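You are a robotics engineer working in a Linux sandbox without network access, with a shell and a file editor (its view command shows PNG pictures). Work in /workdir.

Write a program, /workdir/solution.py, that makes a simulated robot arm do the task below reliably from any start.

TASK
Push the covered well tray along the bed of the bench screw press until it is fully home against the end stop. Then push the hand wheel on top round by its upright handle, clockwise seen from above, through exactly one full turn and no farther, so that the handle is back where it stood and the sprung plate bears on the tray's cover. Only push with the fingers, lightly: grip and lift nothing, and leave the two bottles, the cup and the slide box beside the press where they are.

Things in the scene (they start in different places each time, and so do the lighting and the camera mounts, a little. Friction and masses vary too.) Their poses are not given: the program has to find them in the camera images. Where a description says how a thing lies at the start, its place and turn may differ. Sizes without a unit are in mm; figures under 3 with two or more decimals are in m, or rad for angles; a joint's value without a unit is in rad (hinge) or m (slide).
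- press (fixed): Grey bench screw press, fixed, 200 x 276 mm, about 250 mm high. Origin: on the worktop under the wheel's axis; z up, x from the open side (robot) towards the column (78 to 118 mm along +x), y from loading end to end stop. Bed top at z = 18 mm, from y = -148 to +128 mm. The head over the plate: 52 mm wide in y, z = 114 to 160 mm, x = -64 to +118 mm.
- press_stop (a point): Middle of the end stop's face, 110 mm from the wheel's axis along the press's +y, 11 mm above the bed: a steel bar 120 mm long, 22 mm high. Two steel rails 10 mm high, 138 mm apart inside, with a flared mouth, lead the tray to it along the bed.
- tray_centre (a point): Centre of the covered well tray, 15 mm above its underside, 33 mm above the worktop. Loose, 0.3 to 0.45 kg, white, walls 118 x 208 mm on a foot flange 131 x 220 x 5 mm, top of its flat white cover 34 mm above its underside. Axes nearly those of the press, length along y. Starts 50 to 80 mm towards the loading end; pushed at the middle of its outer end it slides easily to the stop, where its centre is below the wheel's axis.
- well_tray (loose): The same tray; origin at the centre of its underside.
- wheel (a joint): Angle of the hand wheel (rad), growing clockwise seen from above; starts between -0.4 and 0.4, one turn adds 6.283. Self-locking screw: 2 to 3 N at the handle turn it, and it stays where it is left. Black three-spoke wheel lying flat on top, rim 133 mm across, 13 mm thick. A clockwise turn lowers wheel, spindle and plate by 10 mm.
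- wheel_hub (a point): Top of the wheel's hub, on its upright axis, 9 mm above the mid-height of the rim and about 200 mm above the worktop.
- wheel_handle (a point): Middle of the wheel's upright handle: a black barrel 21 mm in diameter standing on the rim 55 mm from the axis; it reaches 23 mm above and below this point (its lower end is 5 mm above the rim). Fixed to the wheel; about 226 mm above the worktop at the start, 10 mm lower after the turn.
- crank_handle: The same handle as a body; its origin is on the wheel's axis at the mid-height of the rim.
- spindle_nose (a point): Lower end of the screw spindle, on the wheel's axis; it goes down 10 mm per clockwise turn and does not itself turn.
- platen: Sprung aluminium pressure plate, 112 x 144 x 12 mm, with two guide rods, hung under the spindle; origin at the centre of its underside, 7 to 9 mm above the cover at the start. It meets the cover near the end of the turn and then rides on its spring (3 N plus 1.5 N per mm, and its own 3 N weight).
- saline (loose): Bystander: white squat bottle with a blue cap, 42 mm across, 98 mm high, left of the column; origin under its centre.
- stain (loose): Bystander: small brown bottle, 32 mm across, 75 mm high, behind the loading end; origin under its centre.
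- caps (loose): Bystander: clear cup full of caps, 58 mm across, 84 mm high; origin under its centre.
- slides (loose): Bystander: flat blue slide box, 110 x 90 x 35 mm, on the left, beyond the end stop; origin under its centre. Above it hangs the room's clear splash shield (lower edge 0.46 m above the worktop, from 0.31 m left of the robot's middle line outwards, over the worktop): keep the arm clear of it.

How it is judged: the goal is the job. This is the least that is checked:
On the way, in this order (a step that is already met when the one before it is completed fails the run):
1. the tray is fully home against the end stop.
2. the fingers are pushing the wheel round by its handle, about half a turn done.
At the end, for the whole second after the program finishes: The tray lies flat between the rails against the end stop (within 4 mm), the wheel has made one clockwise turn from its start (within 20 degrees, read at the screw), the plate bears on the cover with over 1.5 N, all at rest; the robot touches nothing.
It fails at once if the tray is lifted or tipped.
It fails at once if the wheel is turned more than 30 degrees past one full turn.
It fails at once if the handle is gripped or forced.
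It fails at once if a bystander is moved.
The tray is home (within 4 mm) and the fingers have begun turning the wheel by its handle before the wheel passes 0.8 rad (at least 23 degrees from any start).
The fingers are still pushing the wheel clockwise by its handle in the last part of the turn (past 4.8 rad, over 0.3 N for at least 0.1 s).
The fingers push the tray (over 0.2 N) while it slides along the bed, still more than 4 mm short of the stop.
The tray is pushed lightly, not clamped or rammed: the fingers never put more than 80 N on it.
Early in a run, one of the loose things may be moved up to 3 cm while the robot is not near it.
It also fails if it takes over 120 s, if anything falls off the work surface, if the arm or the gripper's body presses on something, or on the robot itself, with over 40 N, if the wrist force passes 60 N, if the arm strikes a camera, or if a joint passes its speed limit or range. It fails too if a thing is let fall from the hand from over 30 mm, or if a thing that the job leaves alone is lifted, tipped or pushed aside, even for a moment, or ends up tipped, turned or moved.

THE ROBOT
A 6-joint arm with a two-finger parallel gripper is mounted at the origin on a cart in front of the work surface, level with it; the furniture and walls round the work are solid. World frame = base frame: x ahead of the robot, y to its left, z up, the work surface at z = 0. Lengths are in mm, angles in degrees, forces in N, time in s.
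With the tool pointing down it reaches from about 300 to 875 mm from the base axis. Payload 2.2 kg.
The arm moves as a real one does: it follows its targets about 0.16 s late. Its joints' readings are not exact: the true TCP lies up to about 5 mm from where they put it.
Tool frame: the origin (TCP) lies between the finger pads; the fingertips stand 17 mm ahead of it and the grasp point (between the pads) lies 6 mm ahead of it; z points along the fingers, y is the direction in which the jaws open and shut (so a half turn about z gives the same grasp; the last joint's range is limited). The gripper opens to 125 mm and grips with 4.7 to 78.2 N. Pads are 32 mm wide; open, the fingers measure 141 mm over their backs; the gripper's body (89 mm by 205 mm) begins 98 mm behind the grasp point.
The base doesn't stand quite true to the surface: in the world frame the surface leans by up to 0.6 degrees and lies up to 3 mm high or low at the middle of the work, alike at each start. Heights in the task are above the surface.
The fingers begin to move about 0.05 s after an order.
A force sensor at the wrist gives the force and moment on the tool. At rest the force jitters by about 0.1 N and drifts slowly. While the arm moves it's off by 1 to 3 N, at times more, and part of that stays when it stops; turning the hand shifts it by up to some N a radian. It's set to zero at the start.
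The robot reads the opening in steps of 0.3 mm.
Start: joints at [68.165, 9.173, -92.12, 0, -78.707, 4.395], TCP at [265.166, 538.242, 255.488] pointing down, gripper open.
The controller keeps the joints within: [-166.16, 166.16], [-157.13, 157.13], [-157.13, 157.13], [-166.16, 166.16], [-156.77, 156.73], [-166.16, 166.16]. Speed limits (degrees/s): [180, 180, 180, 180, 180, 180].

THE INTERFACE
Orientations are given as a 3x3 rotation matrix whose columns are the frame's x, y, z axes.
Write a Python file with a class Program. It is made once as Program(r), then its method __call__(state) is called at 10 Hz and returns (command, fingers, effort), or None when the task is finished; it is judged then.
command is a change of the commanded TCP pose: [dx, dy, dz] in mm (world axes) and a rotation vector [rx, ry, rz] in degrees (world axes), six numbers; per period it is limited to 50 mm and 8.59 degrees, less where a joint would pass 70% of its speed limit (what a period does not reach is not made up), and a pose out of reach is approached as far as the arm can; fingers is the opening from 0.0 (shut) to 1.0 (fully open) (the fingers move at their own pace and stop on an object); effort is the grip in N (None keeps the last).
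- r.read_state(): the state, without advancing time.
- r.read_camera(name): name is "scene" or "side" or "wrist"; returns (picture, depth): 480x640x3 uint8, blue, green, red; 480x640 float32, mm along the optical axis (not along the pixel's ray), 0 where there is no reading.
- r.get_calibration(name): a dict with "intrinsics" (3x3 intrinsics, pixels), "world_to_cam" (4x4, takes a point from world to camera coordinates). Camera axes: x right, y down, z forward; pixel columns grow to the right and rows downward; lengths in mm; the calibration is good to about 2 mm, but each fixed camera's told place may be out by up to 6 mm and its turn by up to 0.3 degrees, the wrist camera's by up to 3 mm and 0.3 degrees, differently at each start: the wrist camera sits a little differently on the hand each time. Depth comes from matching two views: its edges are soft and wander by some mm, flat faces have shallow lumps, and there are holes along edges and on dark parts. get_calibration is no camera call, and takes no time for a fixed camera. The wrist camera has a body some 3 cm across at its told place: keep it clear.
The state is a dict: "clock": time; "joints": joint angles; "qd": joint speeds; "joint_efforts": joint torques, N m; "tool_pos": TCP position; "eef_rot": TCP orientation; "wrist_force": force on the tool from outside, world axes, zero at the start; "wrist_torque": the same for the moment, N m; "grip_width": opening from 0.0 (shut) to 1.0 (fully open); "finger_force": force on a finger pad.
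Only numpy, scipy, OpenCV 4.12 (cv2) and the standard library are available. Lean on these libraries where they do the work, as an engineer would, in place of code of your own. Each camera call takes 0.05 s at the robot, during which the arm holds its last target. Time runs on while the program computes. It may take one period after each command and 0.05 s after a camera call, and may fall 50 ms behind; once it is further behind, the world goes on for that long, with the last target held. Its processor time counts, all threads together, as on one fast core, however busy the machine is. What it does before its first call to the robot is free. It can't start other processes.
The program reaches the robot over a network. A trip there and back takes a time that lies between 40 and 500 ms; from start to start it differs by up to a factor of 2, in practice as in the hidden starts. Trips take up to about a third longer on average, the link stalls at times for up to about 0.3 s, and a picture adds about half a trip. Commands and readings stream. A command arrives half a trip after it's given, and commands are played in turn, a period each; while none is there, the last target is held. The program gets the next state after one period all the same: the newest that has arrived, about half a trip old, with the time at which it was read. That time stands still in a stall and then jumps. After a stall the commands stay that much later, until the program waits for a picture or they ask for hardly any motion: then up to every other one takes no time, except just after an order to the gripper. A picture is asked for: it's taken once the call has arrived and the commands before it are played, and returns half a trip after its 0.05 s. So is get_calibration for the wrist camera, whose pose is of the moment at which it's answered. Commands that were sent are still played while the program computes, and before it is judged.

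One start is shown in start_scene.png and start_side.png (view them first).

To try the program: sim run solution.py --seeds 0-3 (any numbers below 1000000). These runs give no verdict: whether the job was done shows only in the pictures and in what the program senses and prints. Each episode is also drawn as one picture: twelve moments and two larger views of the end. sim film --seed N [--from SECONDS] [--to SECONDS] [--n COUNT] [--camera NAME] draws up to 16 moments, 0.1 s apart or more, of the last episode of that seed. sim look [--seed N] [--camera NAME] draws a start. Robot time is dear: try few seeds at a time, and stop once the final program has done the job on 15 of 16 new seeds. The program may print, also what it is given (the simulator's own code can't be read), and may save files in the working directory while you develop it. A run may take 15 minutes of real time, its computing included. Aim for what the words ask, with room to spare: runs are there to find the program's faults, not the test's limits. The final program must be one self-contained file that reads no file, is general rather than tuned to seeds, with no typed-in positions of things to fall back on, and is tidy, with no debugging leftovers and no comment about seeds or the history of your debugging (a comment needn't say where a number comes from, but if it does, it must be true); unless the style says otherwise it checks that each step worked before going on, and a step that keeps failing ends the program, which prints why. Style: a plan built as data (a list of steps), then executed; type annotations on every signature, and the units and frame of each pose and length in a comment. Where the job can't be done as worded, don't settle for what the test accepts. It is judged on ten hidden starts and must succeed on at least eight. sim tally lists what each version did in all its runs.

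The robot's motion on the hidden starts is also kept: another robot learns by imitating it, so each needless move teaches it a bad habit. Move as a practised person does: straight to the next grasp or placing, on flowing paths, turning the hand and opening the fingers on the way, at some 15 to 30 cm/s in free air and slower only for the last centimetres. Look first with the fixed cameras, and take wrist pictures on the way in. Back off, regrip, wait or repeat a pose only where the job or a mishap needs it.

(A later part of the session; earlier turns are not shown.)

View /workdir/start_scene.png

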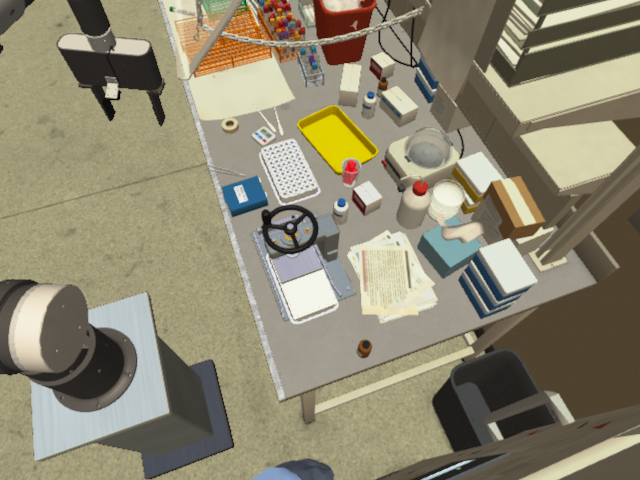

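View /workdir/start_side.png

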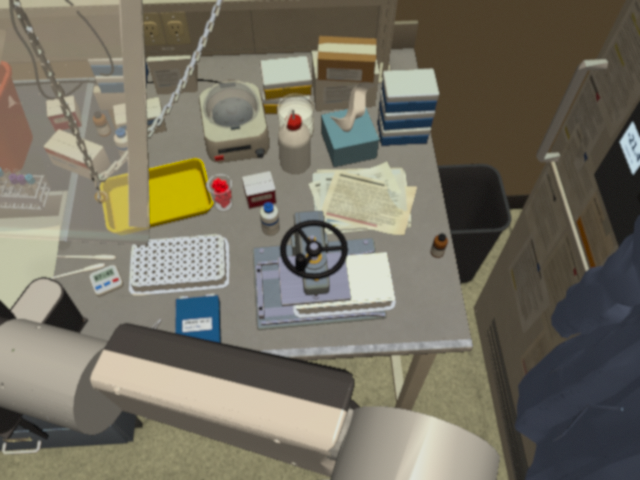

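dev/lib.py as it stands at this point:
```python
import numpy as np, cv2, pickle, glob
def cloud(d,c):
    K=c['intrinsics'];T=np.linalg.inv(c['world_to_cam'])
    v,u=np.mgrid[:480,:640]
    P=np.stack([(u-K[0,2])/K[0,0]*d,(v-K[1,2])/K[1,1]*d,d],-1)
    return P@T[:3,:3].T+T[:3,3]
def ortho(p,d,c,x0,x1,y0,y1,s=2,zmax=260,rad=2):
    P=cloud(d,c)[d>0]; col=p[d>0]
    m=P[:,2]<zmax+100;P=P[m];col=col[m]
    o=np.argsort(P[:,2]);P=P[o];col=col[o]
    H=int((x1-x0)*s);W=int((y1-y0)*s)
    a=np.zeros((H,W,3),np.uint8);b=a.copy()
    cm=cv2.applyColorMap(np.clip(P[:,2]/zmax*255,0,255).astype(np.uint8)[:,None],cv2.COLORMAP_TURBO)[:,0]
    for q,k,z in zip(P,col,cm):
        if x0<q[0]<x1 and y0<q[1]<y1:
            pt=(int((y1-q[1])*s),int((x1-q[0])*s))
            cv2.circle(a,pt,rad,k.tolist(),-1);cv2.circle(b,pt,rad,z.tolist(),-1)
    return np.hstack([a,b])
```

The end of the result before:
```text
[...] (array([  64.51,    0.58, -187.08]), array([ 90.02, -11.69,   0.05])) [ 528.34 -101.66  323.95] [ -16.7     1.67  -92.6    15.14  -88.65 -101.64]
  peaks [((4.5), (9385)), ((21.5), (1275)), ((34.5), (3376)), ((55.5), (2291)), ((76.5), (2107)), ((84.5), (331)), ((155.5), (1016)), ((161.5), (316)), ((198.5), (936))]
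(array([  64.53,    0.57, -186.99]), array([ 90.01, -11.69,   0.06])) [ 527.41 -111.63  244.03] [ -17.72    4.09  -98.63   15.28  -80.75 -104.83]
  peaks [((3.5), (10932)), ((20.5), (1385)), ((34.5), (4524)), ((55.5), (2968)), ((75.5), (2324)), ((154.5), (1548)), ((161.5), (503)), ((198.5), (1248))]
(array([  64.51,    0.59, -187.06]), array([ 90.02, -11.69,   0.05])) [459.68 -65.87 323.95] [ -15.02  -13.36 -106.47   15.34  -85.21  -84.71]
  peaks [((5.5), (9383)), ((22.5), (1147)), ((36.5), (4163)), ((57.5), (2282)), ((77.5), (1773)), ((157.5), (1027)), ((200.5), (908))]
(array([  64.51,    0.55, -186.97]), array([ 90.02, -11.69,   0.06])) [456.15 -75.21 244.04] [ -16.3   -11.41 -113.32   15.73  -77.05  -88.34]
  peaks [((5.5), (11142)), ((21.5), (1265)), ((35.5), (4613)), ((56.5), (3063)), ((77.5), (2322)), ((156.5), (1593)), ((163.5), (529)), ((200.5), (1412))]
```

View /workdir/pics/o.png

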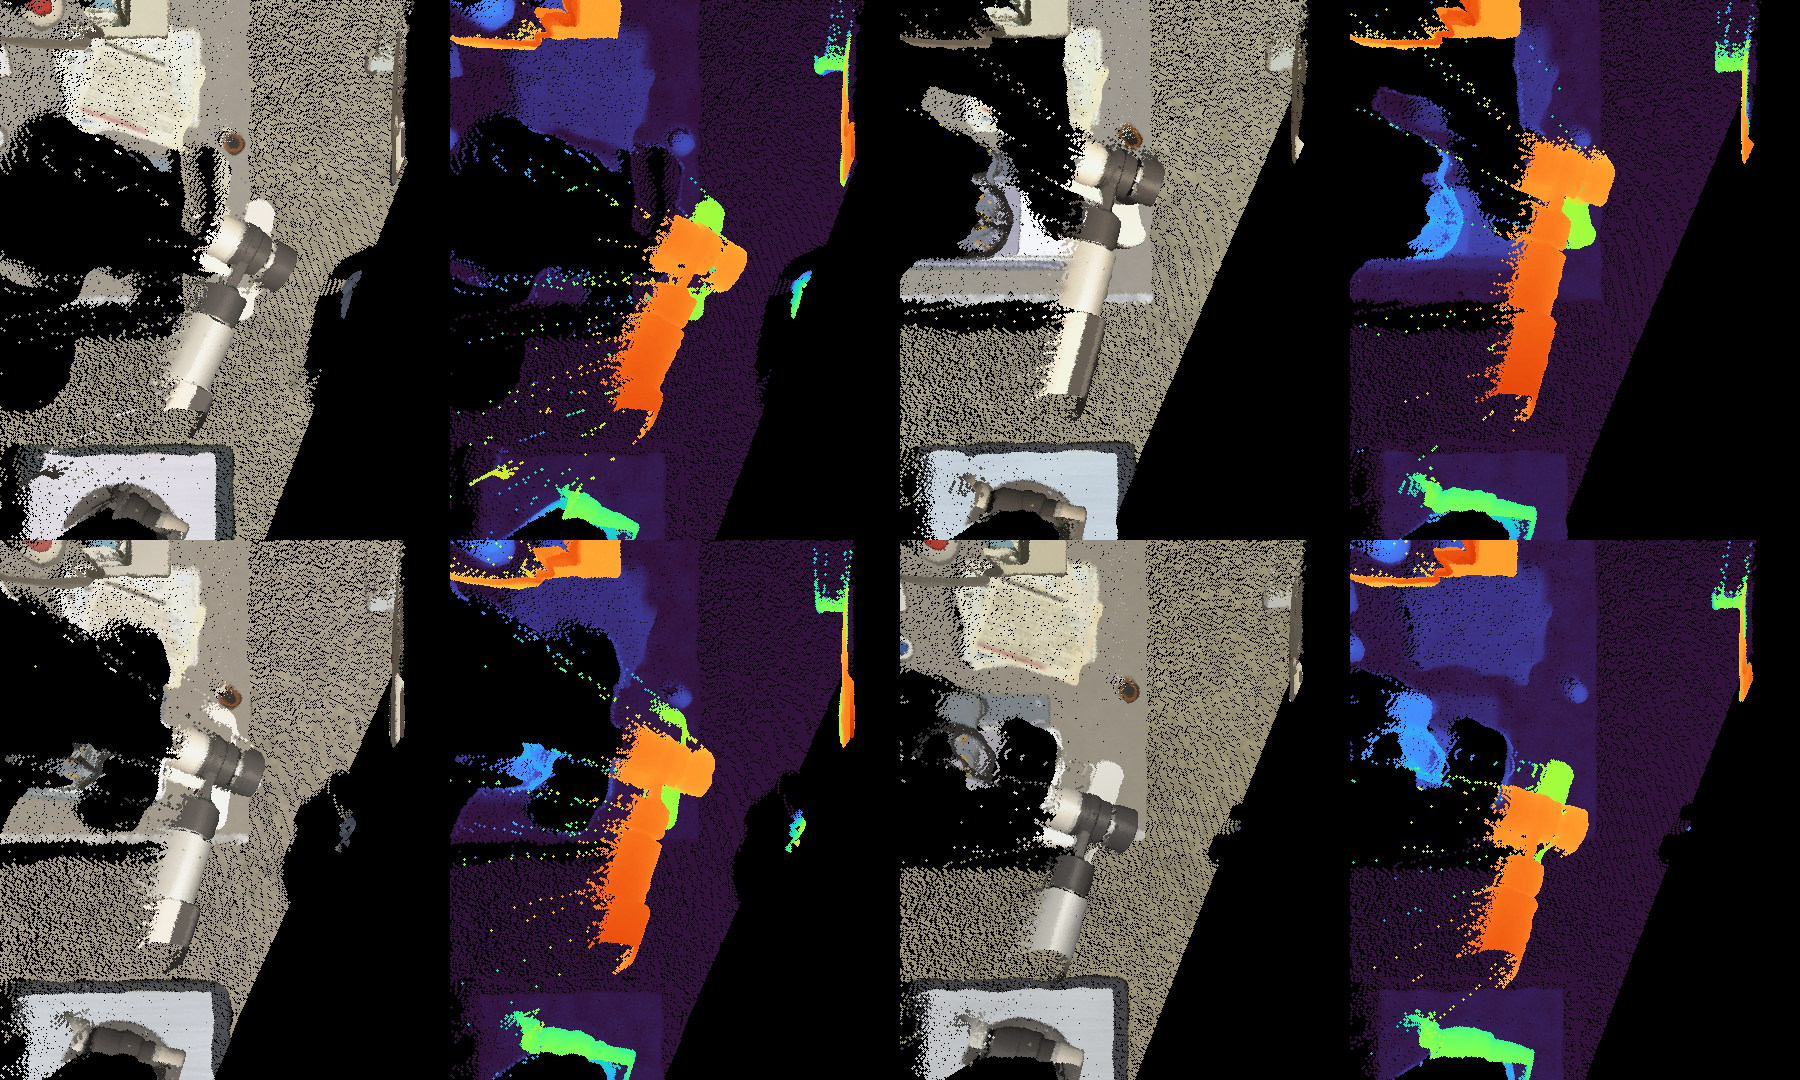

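```bash
cd /workdir; cat > solution.py <<'E'
"""Push the well tray home in the screw press, then push the hand wheel round one turn.

Units: lengths in mm, angles in rad, forces in N, time in s.
Frames (a frame is a 4x4 matrix that takes its own coordinates to the world's):
  world    the robot's base frame.
  worktop  the world frame, leaned and raised so that the worktop is its plane z = 0.
  press    origin on the worktop under the wheel's axis, z up, y towards the end stop.
  tool     origin at the TCP, z along the fingers, y the way the jaws move.
A bearing is an angle about the press's z from its x, anticlockwise seen from above.
"""
from __future__ import annotations

from dataclasses import dataclass
from typing import Any, Callable, Iterator

import cv2
import numpy as np
from scipy.ndimage import uniform_filter1d
from scipy.spatial.transform import Rotation

Array = np.ndarray
Command = tuple[Array, float, None]
Motion = Iterator[Command]

TURN = 2 * np.pi
PERIOD = 0.1

# Press and tray at the start: mm, press frame.
RIM_Z = 190.5           # mid-height of the rim
RIM_RADIUS = 60.0       # to the middle of the rim's section
RIM_THICKNESS = 13.0
HANDLE_ORBIT = 55.0     # from the wheel's axis to the handle's
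HANDLE_RADIUS = 10.5
SCREW_PITCH = 10.0      # drop per clockwise turn
COVER_Z = 52.0
TRAY_HALF_LENGTH = 104.0
TRAY_HALF_WIDTH = 59.0
PLATE_THICKNESS = 12.0

# Room and arm: mm, world frame.
REACH = (300.0, 875.0)  # from the base axis
SHIELD_Y = 310.0        # the splash shield hangs over the worktop from here leftwards

# The shut fingers: mm, tool frame.
TIP_AHEAD = 17.0
FINGER_HALF_X = 15.5
FINGER_HALF_Y = 9.0     # where the handle bears on them
HAND_DEPTH = 235.0      # whatever the wrist camera sees nearer than this is the hand

# Places of the fingertips: mm, press frame.
VIEW_POINT = (0.0, -150.0, 300.0)
PUSH_Z = 34.0
PUSH_STANDOFF = 18.0    # gap behind the tray on the way down
SEAT_WINDOW = 5.0       # the stop is felt for this far either side of where it was seen
CRANK_Z = 212.0         # at the start of the turn
PUSH_TILT = np.radians(8)      # the hand leans back, away from the wheel
CONTACT_LEAD = np.radians(15)  # the push on the handle aims this far inside its path

# Speeds in mm/s, acceleration in mm/s^2.
FREE_SPEED = 280.0
NEAR_SPEED = 150.0
CRANK_SPEED = 90.0
SLIDE_SPEED = 60.0
TOUCH_SPEED = 40.0
SEAT_SPEED = 4.0
ACCELERATION = 450.0

# Forces in N, and what counts as done.
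SEAT_FORCE = 5.0
BUMP_FORCE = 15.0
TURN_TOLERANCE = np.radians(8)
HOME_TOLERANCE = 4.0    # mm
PLATE_TOLERANCE = 2.5   # mm
MAX_TRIES = 3


class StepFailed(Exception):
    """A step did not do its part of the job; the message says why."""


# ---------------------------------------------------------------- geometry

def make_frame(rot: Rotation, origin: Array) -> Array:
    """The frame with this orientation and origin (mm) in its parent."""
    frame = np.eye(4)
    frame[:3, :3] = rot.as_matrix()
    frame[:3, 3] = origin
    return frame


def transform(frame: Array, points: Array) -> Array:
    """Points (..., 3; mm) taken from a frame to its parent."""
    return np.asarray(points) @ frame[:3, :3].T + frame[:3, 3]


def heading(bearing: Array | float) -> Array:
    """Unit vectors (..., 2) at these bearings."""
    return np.stack([np.cos(bearing), np.sin(bearing)], axis=-1)


def at_height(xy: Array, z: float) -> Array:
    """Points (..., 2) given the height z (mm, same frame)."""
    return np.concatenate([xy, np.full_like(xy[..., :1], z)], axis=-1)


# ---------------------------------------------------------------- perception

class View:
    """One colour and depth picture, with the frame of the camera that took it."""

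    def __init__(self, picture: Array, depth: Array, intrinsics: Array, camera: Array) -> None:
        self.intrinsics = intrinsics
        self.camera = camera
        hand = (depth > 0) & (depth < HAND_DEPTH)
        self.brightness = picture.max(axis=2).astype(np.float32)
        usual = float(np.median(self.brightness[~hand]))
        self.darkness = np.clip((0.6 - self.brightness / usual) / 0.3, 0.0, 1.0)
        self.darkness[hand] = 0.0
        rows, cols = np.indices(depth.shape)
        rays = np.dstack([cols, rows, np.ones_like(cols)]) @ np.linalg.inv(intrinsics).T
        self.cloud = rays * np.where(depth > HAND_DEPTH, depth, np.nan)[..., None]  # mm, camera

    def points(self, frame: Array) -> Array:
        """What each pixel sees (rows, cols, 3; mm in this frame), NaN for no reading."""
        return transform(np.linalg.inv(frame) @ self.camera, self.cloud)

    def darkness_at(self, frame: Array, points: Array) -> Array:
        """How dark (0 to 1) the picture is where it shows points (m, n, 3; mm in this frame)."""
        pixels = transform(np.linalg.inv(self.camera) @ frame, points) @ self.intrinsics.T
        pixels = (pixels[..., :2] / pixels[..., 2:]).astype(np.float32)
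        return cv2.remap(self.darkness, pixels, None, cv2.INTER_LINEAR)


def find_worktop(view: View) -> Array:
    """The worktop frame, from a plane fitted to the bare worktop within the arm's reach."""
    points = transform(view.camera, view.cloud[::3, ::3].reshape(-1, 3))  # mm, world
    radius = np.hypot(points[:, 0], points[:, 1])
    points = points[(np.abs(points[:, 2]) < 15) & (radius > REACH[0]) & (radius < REACH[1])]
    if len(points) < 300:
        raise StepFailed("the worktop is not in view")
    basis = at_height(points[:, :2], 1.0)
    plane = np.array([0.0, 0.0, np.median(points[:, 2])])  # z = plane . (x, y, 1)
    for band in (8.0, 5.0, 3.0, 2.0):  # mm
        near = np.abs(basis @ plane - points[:, 2]) < band
        plane = np.linalg.lstsq(basis[near], points[near, 2], rcond=None)[0]
    return make_frame(Rotation.from_rotvec([plane[1], -plane[0], 0.0]), [0.0, 0.0, plane[2]])


def find_rim(view: View, frame: Array, rim_z: float, centre: Array, span: float,
             cell: float) -> Array:
    """The axis (x, y) of the black rim lying at rim_z within span of centre; mm in this frame."""
    def grid(half: float) -> Array:
        ticks = cell * np.arange(-round(half / cell), round(half / cell) + 1)
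        return np.dstack(np.meshgrid(ticks, ticks, indexing="ij"))

    half = RIM_RADIUS + 1.5 * RIM_THICKNESS
    ring = np.abs(np.linalg.norm(grid(half), axis=2) - RIM_RADIUS) < RIM_THICKNESS / 2
    top_view = view.darkness_at(frame, at_height(centre + grid(span + half), rim_z))
    match = cv2.matchTemplate(top_view, ring.astype(np.float32), cv2.TM_CCOEFF_NORMED)
    _, best, _, (col, row) = cv2.minMaxLoc(match)
    if best < 0.45:
        raise StepFailed("the hand wheel is not in view")
    return centre + cell * (np.array([row, col]) - (len(match) - 1) / 2)


def find_cover(view: View, worktop: Array, axis: Array) -> Array:
    """Points (n, 2) of the tray's cover beside the wheel's axis; mm, worktop frame."""
    points = view.points(worktop)
    near = np.linalg.norm(points[..., :2] - axis, axis=2) < 2.2 * TRAY_HALF_LENGTH
    level = near & (np.abs(points[..., 2] - COVER_Z) < 7)
    level = cv2.morphologyEx(level.astype(np.uint8), cv2.MORPH_OPEN, np.ones((7, 7), np.uint8))
    count, labels, stats, _ = cv2.connectedComponentsWithStats(level)
    if count < 2:
        raise StepFailed("the tray is not in view")
    cover = points[labels == 1 + stats[1:, cv2.CC_STAT_AREA].argmax()][:, :2]
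    sides = cv2.minAreaRect(cover.astype(np.float32))[1]
    if min(abs(side - 2 * TRAY_HALF_WIDTH) for side in sides) > 25:
        raise StepFailed("nothing beside the wheel has the size of the tray")
    return cover


def find_press(view: View, near: Array, span: float, cell: float) -> tuple[Array, float]:
    """The press frame, and the y of the tray's outer end in it (mm).

    The wheel's axis is sought within span of near (x, y; mm, world), in steps of cell.
    """
    worktop = find_worktop(view)
    axis = find_rim(view, worktop, RIM_Z, near, span, cell)
    cover = find_cover(view, worktop, axis) - axis
    inwards = -cover.mean(axis=0) / np.linalg.norm(cover.mean(axis=0))
    yaw = Rotation.from_euler("z", np.arctan2(-inwards[0], inwards[1]))
    return worktop @ make_frame(yaw, [*axis, 0.0]), float(np.percentile(cover @ inwards, 0.5))


def find_handle(view: View, press: Array, rim_z: float) -> float:
    """The handle's bearing: that of the spoke at whose end something stands on the rim."""
    axis = find_rim(view, press, rim_z, np.zeros(2), 10.0, 0.5)  # mm, press
    bearings = np.radians(np.arange(0.0, 360.0, 0.5))
    rays = axis + heading(bearings)[:, None] * np.arange(24.0, 44.0)[:, None]
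    darkness = view.darkness_at(press, at_height(rays, rim_z)).mean(axis=1)
    folded = uniform_filter1d(darkness.reshape(3, -1).mean(axis=0), 31, mode="wrap")
    spokes = bearings.reshape(3, -1)[:, folded.argmax()]
    points = view.points(press).reshape(-1, 3)
    raised = points[np.abs(points[:, 2] - rim_z - 38) < 22, :2] - axis
    votes = [np.sum(np.linalg.norm(raised - HANDLE_ORBIT * heading(spoke), axis=1)
                    < 1.4 * HANDLE_RADIUS) for spoke in spokes]
    if max(votes) < 40:
        raise StepFailed("the wheel's handle is not in view")
    return float(spokes[np.argmax(votes)])


def find_rim_z(view: View, press: Array) -> float:
    """The mid-height of the rim (mm, press frame), from the depth along its top."""
    points = view.points(press).reshape(-1, 3)
    points = points[np.abs(points[:, 2] - RIM_Z) < 2 * SCREW_PITCH]
    top = points[np.abs(np.hypot(points[:, 0], points[:, 1]) - RIM_RADIUS) < 3, 2]
    if len(top) < 100:
        raise StepFailed("the wheel's rim gives no depth")
    return float(np.median(top)) - RIM_THICKNESS / 2


# ---------------------------------------------------------------- paths

@dataclass(frozen=True)
class Waypoint:
    tip: Array          # middle of the fingertips: mm, world
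    rot: Rotation       # tool orientation, world
    speed: float = 0.0  # mm/s on the way here
    blend: float = 0.0  # mm before and after this point over which its corner is rounded


def trajectory(start: Waypoint, route: list[Waypoint]) -> list[Waypoint]:
    """One pose per period along the route, from rest to rest, with its corners rounded."""
    # A knot is the tip's place (mm, world) and the turn since the start (rotation vector).
    knots = np.array([[*w.tip, *(w.rot * start.rot.inv()).as_rotvec()] for w in [start, *route]])
    legs = np.diff(knots, axis=0)
    lengths = np.maximum(np.linalg.norm(legs[:, :3], axis=1), 1e-6)
    pieces, limits, here = [], [], knots[0]
    for i, waypoint in enumerate(route):
        j = min(i + 1, len(route) - 1)
        corner = knots[i + 1]
        blend = min(waypoint.blend, lengths[i] / 2, lengths[j] / 2) if j > i else 0.0
        entry = corner - legs[i] * blend / lengths[i]
        leave = corner + legs[j] * blend / lengths[j]
        pieces.append(np.linspace(here, entry, 2 * int(lengths[i]) + 2))
        u = np.linspace(0.0, 1.0, 4 * int(blend) + 2)[:, None]
        pieces.append((1 - u) ** 2 * entry + 2 * u * (1 - u) * corner + u ** 2 * leave)
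        limits += [waypoint.speed] * len(pieces[-2])
        limits += list(np.where(u[:, 0] < 0.5, waypoint.speed, route[j].speed))
        here = leave
    path = np.vstack(pieces)
    steps = np.linalg.norm(np.diff(path[:, :3], axis=0, prepend=path[:1, :3]), axis=1)
    keep = steps > 1e-9
    keep[0] = True
    path, along, squared = path[keep], np.cumsum(steps)[keep], np.square(limits)[keep]

    # The fastest speeds within the limits that the acceleration can reach and leave.
    squared[[0, -1]] = 0.0
    ramp = 2 * ACCELERATION * along
    squared = np.minimum(np.minimum.accumulate(squared - ramp) + ramp,
                         np.minimum.accumulate((squared + ramp)[::-1])[::-1] - ramp)
    speed = np.sqrt(np.maximum(squared, 1.0))
    times = np.cumsum(np.r_[0.0, 2 * np.diff(along) / (speed[1:] + speed[:-1])])
    ticks = np.arange(PERIOD, times[-1] + PERIOD, PERIOD)
    samples = np.column_stack([np.interp(ticks, times, column) for column in path.T])
    return [Waypoint(row[:3], Rotation.from_rotvec(row[3:]) * start.rot) for row in samples]


def tip_behind_handle(bearing: float) -> Array:
    """Where the shut fingers stand (x, y; mm, press frame) to push the handle at this bearing.

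    The hand keeps its heading, so the handle slides once round the fingers during a turn.
    Its place on them is that of an ellipse pushing just inside the handle's path, which
    keeps the push, friction included, close to the way the handle can go.
    """
    half = np.array([FINGER_HALF_Y, FINGER_HALF_X])  # along the press's x and y
    ray = (half + HANDLE_RADIUS) ** 2 * heading(bearing - np.pi / 2 - CONTACT_LEAD)
    ray /= np.linalg.norm(ray)
    distances = np.linspace(0.0, np.linalg.norm(half) + HANDLE_RADIUS, 200)
    gaps = np.linalg.norm(np.maximum(np.abs(ray) * distances[:, None] - half, 0.0), axis=1)
    return HANDLE_ORBIT * heading(bearing) - np.interp(HANDLE_RADIUS, gaps, distances) * ray


# ---------------------------------------------------------------- the job

@dataclass(frozen=True)
class Step:
    name: str
    run: Callable[[], Motion | None]  # raises StepFailed if it did not work
    redo_from: str                    # the step to go on from after such a failure
    back_off: Callable[[], Motion] | None = None  # first frees the hand for that


class Program:
    def __init__(self, r: Any) -> None:
        self.robot = r
        self.state: dict[str, Any] = {}
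        self.target = Waypoint(np.zeros(3), Rotation.identity())  # as last commanded
        self.fingers = 1.0
        self.force_zero = np.zeros(3)        # N, world
        self.wrist_intrinsics = np.eye(3)
        self.wrist_mount = np.eye(4)         # wrist camera to tool
        self.press = np.eye(4)               # the press frame
        self.tray_end = 0.0                  # y of the tray's outer end: mm, press
        self.start_bearing = 0.0             # of the handle
        self.start_rim_z = RIM_Z             # mm, press
        self.turned = 0.0                    # clockwise since the start, as last seen
        self.motion = self.execute([
            Step("find the press", self.survey, "find the press"),
            Step("go over the tray", self.go_over_tray, "find the press"),
            Step("measure the tray and the wheel", self.inspect, "measure the tray and the wheel"),
            Step("push the tray home", self.push_tray, "measure the tray and the wheel",
                 self.leave_tray),
            Step("turn the wheel", self.turn_wheel, "check the turn", self.leave_handle),
            Step("lift off", self.leave_handle, "lift off"),
            Step("check the turn", self.check_turn, "turn the wheel"),
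        ])

    def __call__(self, state: dict[str, Any]) -> Command | None:
        self.state = state
        return next(self.motion, None)

    def execute(self, plan: list[Step]) -> Motion:
        """Run the steps in turn, going back after a failure, until one has failed too often."""
        names = [step.name for step in plan]
        failures = dict.fromkeys(names, 0)
        index = 0
        while index < len(plan):
            step = plan[index]
            try:
                yield from step.run() or ()
                index += 1
            except StepFailed as reason:
                failures[step.name] += 1
                print(f"'{step.name}' failed: {reason}")
                if step.back_off:
                    yield from step.back_off()
                if failures[step.name] == MAX_TRIES:
                    print(f"Giving up: '{step.name}' failed {MAX_TRIES} times.")
                    return
                index = names.index(step.redo_from)
        print(f"Done: the tray is home and the wheel has turned {np.degrees(self.turned):.0f} deg.")

    # ------------------------------------------------------------ robot

    def measured(self) -> Waypoint:
        """The hand's pose as last read."""
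        rot = Rotation.from_matrix(self.state["eef_rot"])
        return Waypoint(self.state["tool_pos"] + rot.apply([0.0, 0.0, TIP_AHEAD]), rot)

    def tool_frame(self) -> Array:
        """The tool frame as last read."""
        return make_frame(Rotation.from_matrix(self.state["eef_rot"]), self.state["tool_pos"])

    def in_press(self, pose: Waypoint) -> Array:
        """The fingertips of a pose: mm, press frame."""
        return transform(np.linalg.inv(self.press), pose.tip)

    def force(self) -> Array:
        """The force on the hand: N, press axes."""
        return self.press[:3, :3].T @ (self.state["wrist_force"] - self.force_zero)

    def waypoint(self, tip: Array | tuple[float, ...], tilt: float, speed: float,
                 blend: float = 0.0) -> Waypoint:
        """Fingertips at tip (mm, press), pointing down and by tilt towards the end stop."""
        hand = Rotation.from_euler("xyz", [np.pi, -tilt, np.pi / 2])
        return Waypoint(transform(self.press, tip),
                        Rotation.from_matrix(self.press[:3, :3]) * hand, speed, blend)

    def follow(self, route: list[Waypoint]) -> Motion:
        """Command the hand along a route."""
        for pose in trajectory(self.target, route):
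            turn = pose.rot * self.target.rot.inv()
            shift = (pose.tip - pose.rot.apply([0.0, 0.0, TIP_AHEAD])
                     - self.target.tip + self.target.rot.apply([0.0, 0.0, TIP_AHEAD]))
            self.target = pose
            yield np.r_[shift, turn.as_rotvec(degrees=True)], self.fingers, None

    def hold(self, seconds: float) -> Motion:
        for _ in range(round(seconds / PERIOD)):
            yield np.zeros(6), self.fingers, None

    def guarded(self, motion: Motion) -> Motion:
        """The same motion, broken off if the hand meets more force than the job needs."""
        for command in motion:
            yield command
            if np.linalg.norm(self.force()) > BUMP_FORCE:
                raise StepFailed(f"the hand met {np.linalg.norm(self.force()):.0f} N")

    def wrist_view(self) -> View:
        """A wrist picture. The arm is at rest, so its target and zero force are taken anew."""
        picture, depth = self.robot.read_camera("wrist")
        self.state = self.robot.read_state()
        self.target = self.measured()
        self.force_zero = self.state["wrist_force"]
        return View(picture, depth, self.wrist_intrinsics, self.tool_frame() @ self.wrist_mount)

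    # ------------------------------------------------------------ steps

    def survey(self) -> None:
        """Place the press roughly with a fixed camera, and the wrist camera on the hand."""
        wrist = self.robot.get_calibration("wrist")
        self.state = self.robot.read_state()
        self.target = self.measured()
        self.wrist_intrinsics = wrist["intrinsics"]
        self.wrist_mount = np.linalg.inv(wrist["world_to_cam"] @ self.tool_frame())
        for name in ("scene", "side"):
            calibration = self.robot.get_calibration(name)
            view = View(*self.robot.read_camera(name), calibration["intrinsics"],
                        np.linalg.inv(calibration["world_to_cam"]))
            try:
                self.press, _ = find_press(view, np.array([np.mean(REACH), 0.0]), 400.0, 2.5)
                return
            except StepFailed as reason:
                print(f"{name} camera: {reason}")
        raise StepFailed("neither fixed camera shows the press")

    def go_over_tray(self) -> Motion:
        """Swing in over the tray's outer end, keeping off the worktop until past the shield."""
        view = self.waypoint(VIEW_POINT, PUSH_TILT, FREE_SPEED)
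        past_shield = np.array([self.target.tip[0] + 25, SHIELD_Y - 90, view.tip[2]])  # mm, world
        halfway = Rotation.concatenate([self.target.rot, view.rot]).mean()
        yield from self.follow([Waypoint(past_shield, halfway, FREE_SPEED, 160.0), view])
        yield from self.hold(0.3)

    def inspect(self) -> None:
        """Measure the press, the tray and the handle from close by."""
        view = self.wrist_view()
        self.press, self.tray_end = find_press(view, self.press[:2, 3], 30.0, 0.5)
        self.start_rim_z = find_rim_z(view, self.press)
        self.start_bearing = find_handle(view, self.press, self.start_rim_z)
        x, y, z = view.points(self.press).reshape(-1, 3).T
        behind = (np.abs(x) < 14) & (np.abs(y - self.tray_end + 32) < 22)
        if np.sum(behind & (z > PUSH_Z) & (z < RIM_Z)) > 50:
            raise StepFailed("something stands where the fingers must come down")

    def push_tray(self) -> Motion:
        """Come down behind the tray and slide it along the bed until the stop is felt."""
        nose = FINGER_HALF_X * np.cos(PUSH_TILT)  # mm from the tips' middle to their front edge
        behind, home = self.tray_end - nose - PUSH_STANDOFF, -TRAY_HALF_LENGTH - nose  # y, press
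        self.fingers = 0.0
        route = [
            self.waypoint((0.0, behind, COVER_Z + 25), PUSH_TILT, FREE_SPEED, 20.0),
            self.waypoint((0.0, behind, PUSH_Z), PUSH_TILT, 1.5 * SLIDE_SPEED, 14.0),
            self.waypoint((0.0, home - SEAT_WINDOW, PUSH_Z), PUSH_TILT, SLIDE_SPEED),
            self.waypoint((0.0, home + SEAT_WINDOW, PUSH_Z), PUSH_TILT, SEAT_SPEED),
        ]
        for motion in (self.follow(route), self.hold(1.0)):
            for command in motion:
                yield command
                short = home - self.in_press(self.measured())[1]  # mm
                if short < SEAT_WINDOW + 2 and -self.force()[1] > SEAT_FORCE:
                    return
                if np.linalg.norm(self.force()) > BUMP_FORCE:
                    raise StepFailed(f"the hand was stopped {short:.0f} mm short of home")
        raise StepFailed("the tray did not meet the end stop")

    def off_tray(self) -> Waypoint:
        """A little back and up from where the fingers push the tray."""
        return self.waypoint(self.in_press(self.target) + [0.0, -12.0, 8.0], PUSH_TILT,
                             NEAR_SPEED, 7.0)

    def leave_tray(self) -> Motion:
        """Back off the tray and rise to look again."""
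        yield from self.follow([self.off_tray(), self.waypoint(VIEW_POINT, PUSH_TILT, FREE_SPEED)])
        yield from self.hold(0.3)

    def crank_point(self, turned: float, speed: float) -> Waypoint:
        """The fingers behind the handle when the wheel has turned this far."""
        tip = at_height(tip_behind_handle(self.start_bearing - turned),
                        CRANK_Z - SCREW_PITCH * turned / TURN)
        return self.waypoint(tip, 0.0, speed, 5.0)

    def turn_wheel(self) -> Motion:
        """Come round behind the handle and push it on to the end of the turn."""
        step = np.radians(4)
        run_in = [self.crank_point(self.turned - k * step, CRANK_SPEED if k > 1 else TOUCH_SPEED)
                  for k in range(8, -1, -1)]
        rest = np.linspace(self.turned, TURN, 2 + int(abs(TURN - self.turned) / step))[1:]
        circle = [self.crank_point(a, CRANK_SPEED if a < TURN - 2 * step else TOUCH_SPEED)
                  for a in rest]
        here, entry = self.in_press(self.target), self.in_press(run_in[0])  # mm, press
        if here[2] < RIM_Z:
            approach = [self.off_tray(),
                        self.waypoint((0.6 * entry[0], here[1] - 12, CRANK_Z + 12), 0.0,
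                                      FREE_SPEED, 45.0)]
        else:
            approach = [self.waypoint((*entry[:2], here[2]), 0.0, NEAR_SPEED, 15.0)]
        first = Waypoint(run_in[0].tip, run_in[0].rot, NEAR_SPEED, 5.0)
        motion = self.follow([*approach, first, *run_in[1:], *circle])
        for _ in range(12):
            yield next(motion)
        yield from self.guarded(motion)
        yield from self.hold(0.2)

    def leave_handle(self) -> Motion:
        """Draw back from the handle along the wheel's rim and rise clear of it."""
        here = self.in_press(self.target)
        back = 8.0 * np.array([-here[1], here[0], 0.0]) / np.hypot(here[0], here[1])  # mm, press
        yield from self.follow([
            self.waypoint(here + back + [0.0, 0.0, 5.0], 0.0, SLIDE_SPEED, 4.0),
            self.waypoint((*(here + back)[:2], VIEW_POINT[2]), 0.0, FREE_SPEED),
        ])
        yield from self.hold(0.3)

    def check_turn(self) -> None:
        """See how far the wheel has turned: the handle tells the angle, the drop whole turns."""
        view = self.wrist_view()
        rim_z = find_rim_z(view, self.press)
        angle = self.start_bearing - find_handle(view, self.press, rim_z)
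        by_drop = TURN * (self.start_rim_z - rim_z) / SCREW_PITCH
        self.turned = angle + TURN * round((by_drop - angle) / TURN)
        if abs(self.turned - TURN) > TURN_TOLERANCE:
            raise StepFailed(f"the wheel has turned {np.degrees(self.turned):.0f} deg")
E
cat > dev/off.py <<'E'
import sys;sys.path.insert(0,'/workdir')
from lib import *
import solution as S,time
np.set_printoptions(precision=1,suppress=True,linewidth=150)
def V(p,d,c): return S.View(p,d,c['intrinsics'],np.linalg.inv(c['world_to_cam']))
def sh(P,e): return f"{P[:3,3]} yaw {np.degrees(np.arctan2(P[1,0],P[0,0])):.1f} n {np.degrees(P[:2,2])} end {e:.1f}"
for f in sorted(glob.glob('data/probe*')):
    o=pickle.load(open(f,'rb'))
    for n in('scene','side'):
        t=time.process_time();print(n,sh(*S.find_press(V(*o[n]),np.array([587.,0]),400,2.5)),time.process_time()-t)
for f in sorted(glob.glob('data/e1*')):
    log,pics=pickle.load(open(f,'rb'))
    for n,p,d,c,s in pics[:2]:
        P,e=S.find_press(V(p,d,c),np.array([587.,0]),400,2.5);print(n,sh(P,e))
    for n,p,d,c,s in pics[2:4]:
      try:
        t=time.process_time();v=V(p,d,c);P,e=S.find_press(v,P[:2,3],30,.5);z=S.find_rim_z(v,P);print(n,sh(P,e),z);b=S.find_handle(v,P,z)
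        t=time.process_time()-t
        Q=v.points(P).reshape(-1,3);Q=Q[(Q[:,2]>208)&(Q[:,2]<250)&(np.hypot(Q[:,0],Q[:,1])<75)]
        m=np.median(Q,0);print('   handle',np.degrees(b),np.degrees(np.arctan2(m[1],m[0])),np.hypot(*m[:2]),len(Q),t)
      except S.StepFailed as x: print(x)
E
python3 dev/off.py
```

```text
scene [329.5 -40.   -0.3] yaw 70.2 n [0. 0.] end -226.8 0.07809727799999999
Traceback (most recent call last):
  File "/workdir/dev/off.py", line 10, in <module>
    t=time.process_time();print(n,sh(*S.find_press(V(*o[n]),np.array([587.,0]),400,2.5)),time.process_time()-t)
                                      ~~~~~~~~~~~~^^^^^^^^^^^^^^^^^^^^^^^^^^^^^^^^^^^^^
  File "/workdir/solution.py", line 189, in find_press
    cover = find_cover(view, worktop, axis) - axis
            ~~~~~~~~~~^^^^^^^^^^^^^^^^^^^^^
  File "/workdir/solution.py", line 178, in find_cover
    raise StepFailed("nothing beside the wheel has the size of the tray")
solution.StepFailed: nothing beside the wheel has the size of the tray
```

```bash
cd /workdir; python3 - <<'E'
s=open('solution.py').read()
s=s.replace('''    half = RIM_RADIUS + 1.5 * RIM_THICKNESS
    ring = np.abs(np.linalg.norm(grid(half), axis=2) - RIM_RADIUS) < RIM_THICKNESS / 2
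    top_view = view.darkness_at(frame, at_height(centre + grid(span + half), rim_z))
    match = cv2.matchTemplate(top_view, ring.astype(np.float32), cv2.TM_CCOEFF_NORMED)
''','''    half = RIM_RADIUS + RIM_THICKNESS
    off_rim = np.abs(np.linalg.norm(grid(half), axis=2) - RIM_RADIUS) / RIM_THICKNESS
    ring, beside = off_rim < 0.5, (off_rim >= 0.5) & (off_rim < 1.0)
    contrast = (ring / ring.sum() - beside / beside.sum()).astype(np.float32)
    top_view = view.darkness_at(frame, at_height(centre + grid(span + half), rim_z))
    match = cv2.matchTemplate(top_view, contrast, cv2.TM_CCORR)
''').replace("    if best < 0.45:","    print(round(best,2),end=' ')\n    if best < 0.3:")
open('solution.py','w').write(s)
E
python3 dev/off.py; sed -i '/print(round(best/d' solution.py
```

```text
0.64 scene [512.   15.   -0.5] yaw -5.9 n [0. 0.] end -160.9 0.14645527600000008
0.67 
Traceback (most recent call last):
  File "/workdir/dev/off.py", line 10, in <module>
    t=time.process_time();print(n,sh(*S.find_press(V(*o[n]),np.array([587.,0]),400,2.5)),time.process_time()-t)
                                      ~~~~~~~~~~~~^^^^^^^^^^^^^^^^^^^^^^^^^^^^^^^^^^^^^
  File "/workdir/solution.py", line 192, in find_press
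    cover = find_cover(view, worktop, axis) - axis
            ~~~~~~~~~~^^^^^^^^^^^^^^^^^^^^^
  File "/workdir/solution.py", line 181, in find_cover
    raise StepFailed("nothing beside the wheel has the size of the tray")
solution.StepFailed: nothing beside the wheel has the size of the tray
```

```bash
cd /workdir; cat > dev/v5.py <<'E'
import sys;sys.path.insert(0,'/workdir')
from lib import *
import solution as S
def V(p,d,c): return S.View(p,d,c['intrinsics'],np.linalg.inv(c['world_to_cam']))
views=[]
for f in sorted(glob.glob('data/probe*'))[:2]:
    o=pickle.load(open(f,'rb'));views.append([o['scene'],o['side']])
for f in sorted(glob.glob('data/e1*'))[:2]:
    log,pics=pickle.load(open(f,'rb'));views.append([pics[0][1:4],pics[1][1:4]])
rows=[]
for vs in views:
    r=[]
    for p,d,c in vs:
        v=V(p,d,c);W=S.find_worktop(v);ax=S.find_rim(v,W,S.RIM_Z,np.array([587.,0]),400,2.5)
        P=v.points(W);print(W[2],ax)
        m=(abs(P[...,2]-52)<7)&(np.linalg.norm(P[...,:2]-ax,axis=2)<229)
        q=p.copy();q[m]=(0,0,255);m=cv2.morphologyEx(m.astype(np.uint8),cv2.MORPH_OPEN,np.ones((7,7),np.uint8));q[m>0]=(0,255,0)
        r.append(cv2.resize(q[130:370,170:470],None,fx=1.5,fy=1.5))
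    rows.append(np.vstack(r))
cv2.imwrite('pics/c.png',np.hstack(rows))
E
python3 dev/v5.py
```

View /workdir/pics/c.png

```text
[-8.03637560e-04 -7.56732078e-04  9.99999391e-01 -1.11640443e-01] [512.  15.]
[ 2.41639968e-03 -1.31752638e-03  9.99996213e-01 -4.92196711e+00] [524.5  15. ]
[-6.34524991e-03 -1.42565531e-05  9.99979869e-01  8.21595606e+00] [522.   77.5]
[-4.50494330e-03 -2.02493039e-03  9.99987802e-01  5.28052362e+00] [517.   77.5]
[-7.76371665e-03 -7.22955930e-03  9.99943728e-01  8.38248454e+00] [529.5  20. ]
[-0.00145481 -0.00307899  0.9999942  -0.17208778] [534.5  20. ]
[-3.18730594e-03 -7.48747172e-03  9.99966889e-01  8.65080632e+00] [532.  70.]
[ 3.40119310e-04 -5.67791143e-04  9.99999781e-01  6.09061676e+00] [532.   77.5]
```

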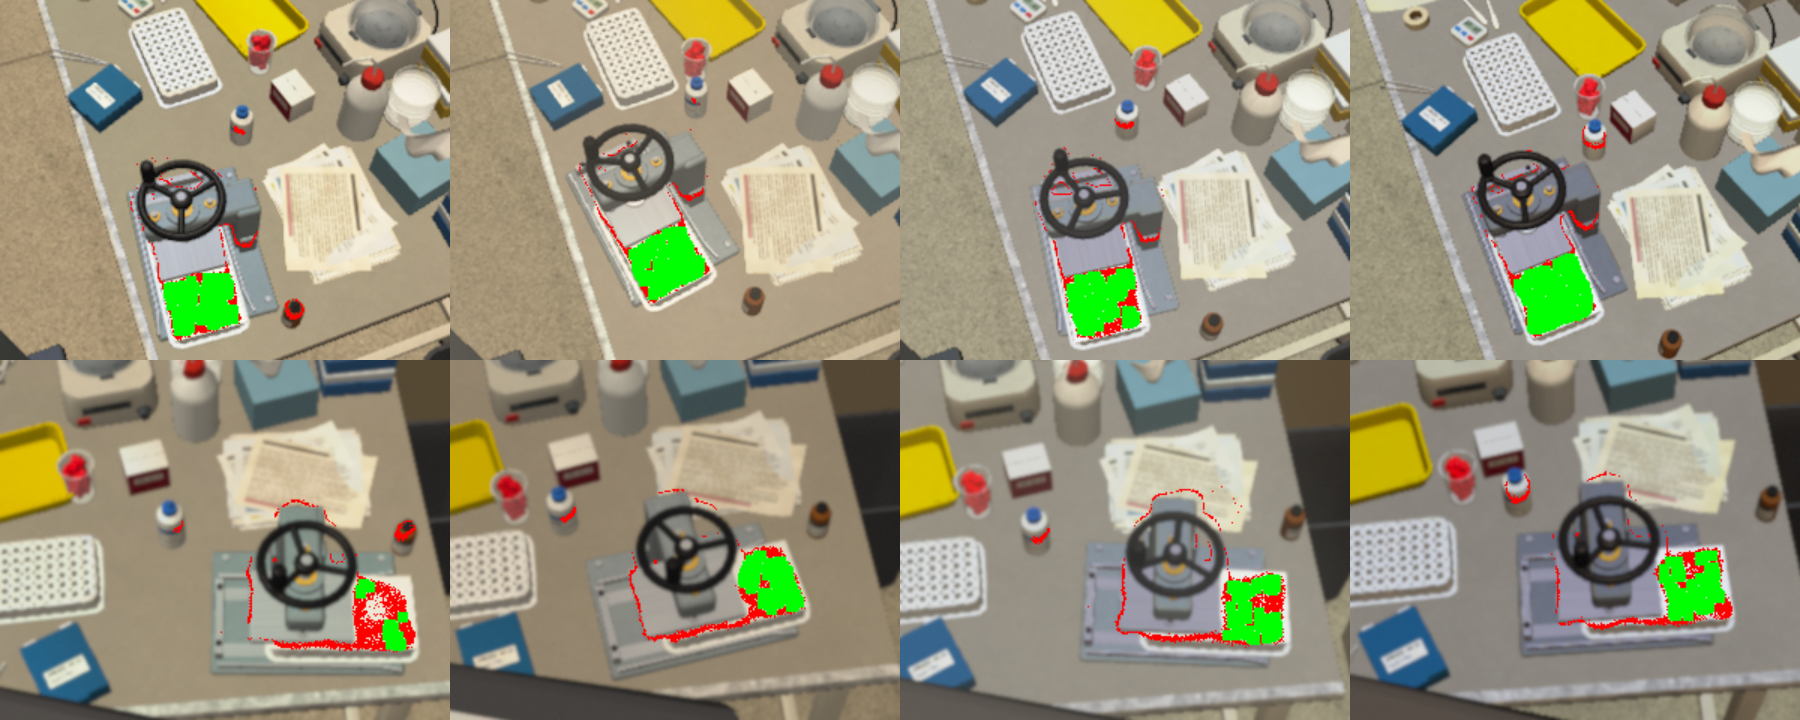

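```bash
cd /workdir; python3 - <<'E'
s=open('solution.py').read()
s=s.replace("COVER_Z) < 7)","COVER_Z) < 10)").replace("""    level = cv2.morphologyEx(level.astype(np.uint8), cv2.MORPH_OPEN, np.ones((7, 7), np.uint8))
    count, labels, stats, _ = cv2.connectedComponentsWithStats(level)
""","""    count, labels, stats, _ = cv2.connectedComponentsWithStats(
        cv2.medianBlur(level.astype(np.uint8), 11))
""").replace("cover = points[labels == 1 + stats[1:, cv2.CC_STAT_AREA].argmax()][:, :2]","cover = points[level & (labels == 1 + stats[1:, cv2.CC_STAT_AREA].argmax()), :2]")
open('solution.py','w').write(s)
E
python3 dev/off.py
```

```text
scene [512.   15.   -0.5] yaw -5.8 n [0. 0.] end -162.3 0.1269201510000001
side [524.5  15.   -3.7] yaw -10.3 n [-0.1  0.1] end -162.0 0.04820136900000005
scene [522.   77.5   4.9] yaw 5.1 n [0.4 0. ] end -166.7 0.050560118000000154
side [517.   77.5   2.8] yaw 3.7 n [0.3 0.1] end -163.2 0.052136078999999835
scene [504.5  75.   -1.3] yaw -0.2 n [0.1 0.5] end -167.0 0.051474091
side [504.5  72.5   1.3] yaw -4.7 n [-0.1  0.4] end -168.3 0.04774646799999993
scene [542.   90.    0.3] yaw 6.2 n [0. 0.] end -169.2 0.05151592199999988
side [539.5  85.   -1.5] yaw 1.1 n [0.1 0.3] end -171.9 0.051453629000000056
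scene [529.5  20.    4.1] yaw -8.3 n [0.4 0.4] end -170.0
side [534.5  20.   -1. ] yaw -13.3 n [0.1 0.2] end -166.1
wrist [537.   18.5   0.4] yaw -5.9 n [0.3 0.6] end -170.2 189.2345767837885
   handle 114.00000000000001 116.60098083861622 48.303789167002684 578 0.07967936099999995
wrist [537.   19.5  -0.2] yaw -7.0 n [0.3 0.6] end -170.8 189.56352617171828
the wheel's handle is not in view
scene [532.   70.    6.4] yaw -1.3 n [0.2 0.4] end -171.3
side [532.   77.5   6.2] yaw -4.1 n [-0.  0.] end -172.7
wrist [538.   74.5  -1.1] yaw -3.0 n [0.3 0.6] end -174.1 190.54294351382578
   handle 138.0 142.01072313991068 47.53875378054158 621 0.07008205799999989
wrist [538.   74.5  -1.4] yaw -1.6 n [0.3 0.6] end -173.4 190.87351980290197
the wheel's handle is not in view
scene [544.5  80.    3.6] yaw -5.5 n [0.2 0.2] end -153.6
side [544.5  85.    3.7] yaw -11.6 n [0.1 0.2] end -156.0
wrist [550.   74.    2.3] yaw -5.2 n [0.2 0.7] end -154.6 189.15824837005277
   handle 118.50000000000001 122.20920561449479 48.25225754214694 723 0.07029028699999995
wrist [550.   75.    1.6] yaw -5.1 n [0.2 0.8] end -155.9 189.5093947956582
the wheel's handle is not in view
scene [524.5 100.    8.4] yaw -2.2 n [0.2 0.2] end -160.8
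side [529.5 100.    1.9] yaw -9.2 n [-0.   0.2] end -162.5
wrist [526.5  93.    4.1] yaw -0.8 n [0.3 0.6] end -161.8 189.68867690043024
   handle 122.0 126.87983056780722 49.407433799859795 775 0.06804760599999993
wrist [526.5  94.    3.5] yaw -1.6 n [0.4 0.6] end -162.9 189.99844868760096
the wheel's handle is not in view
```

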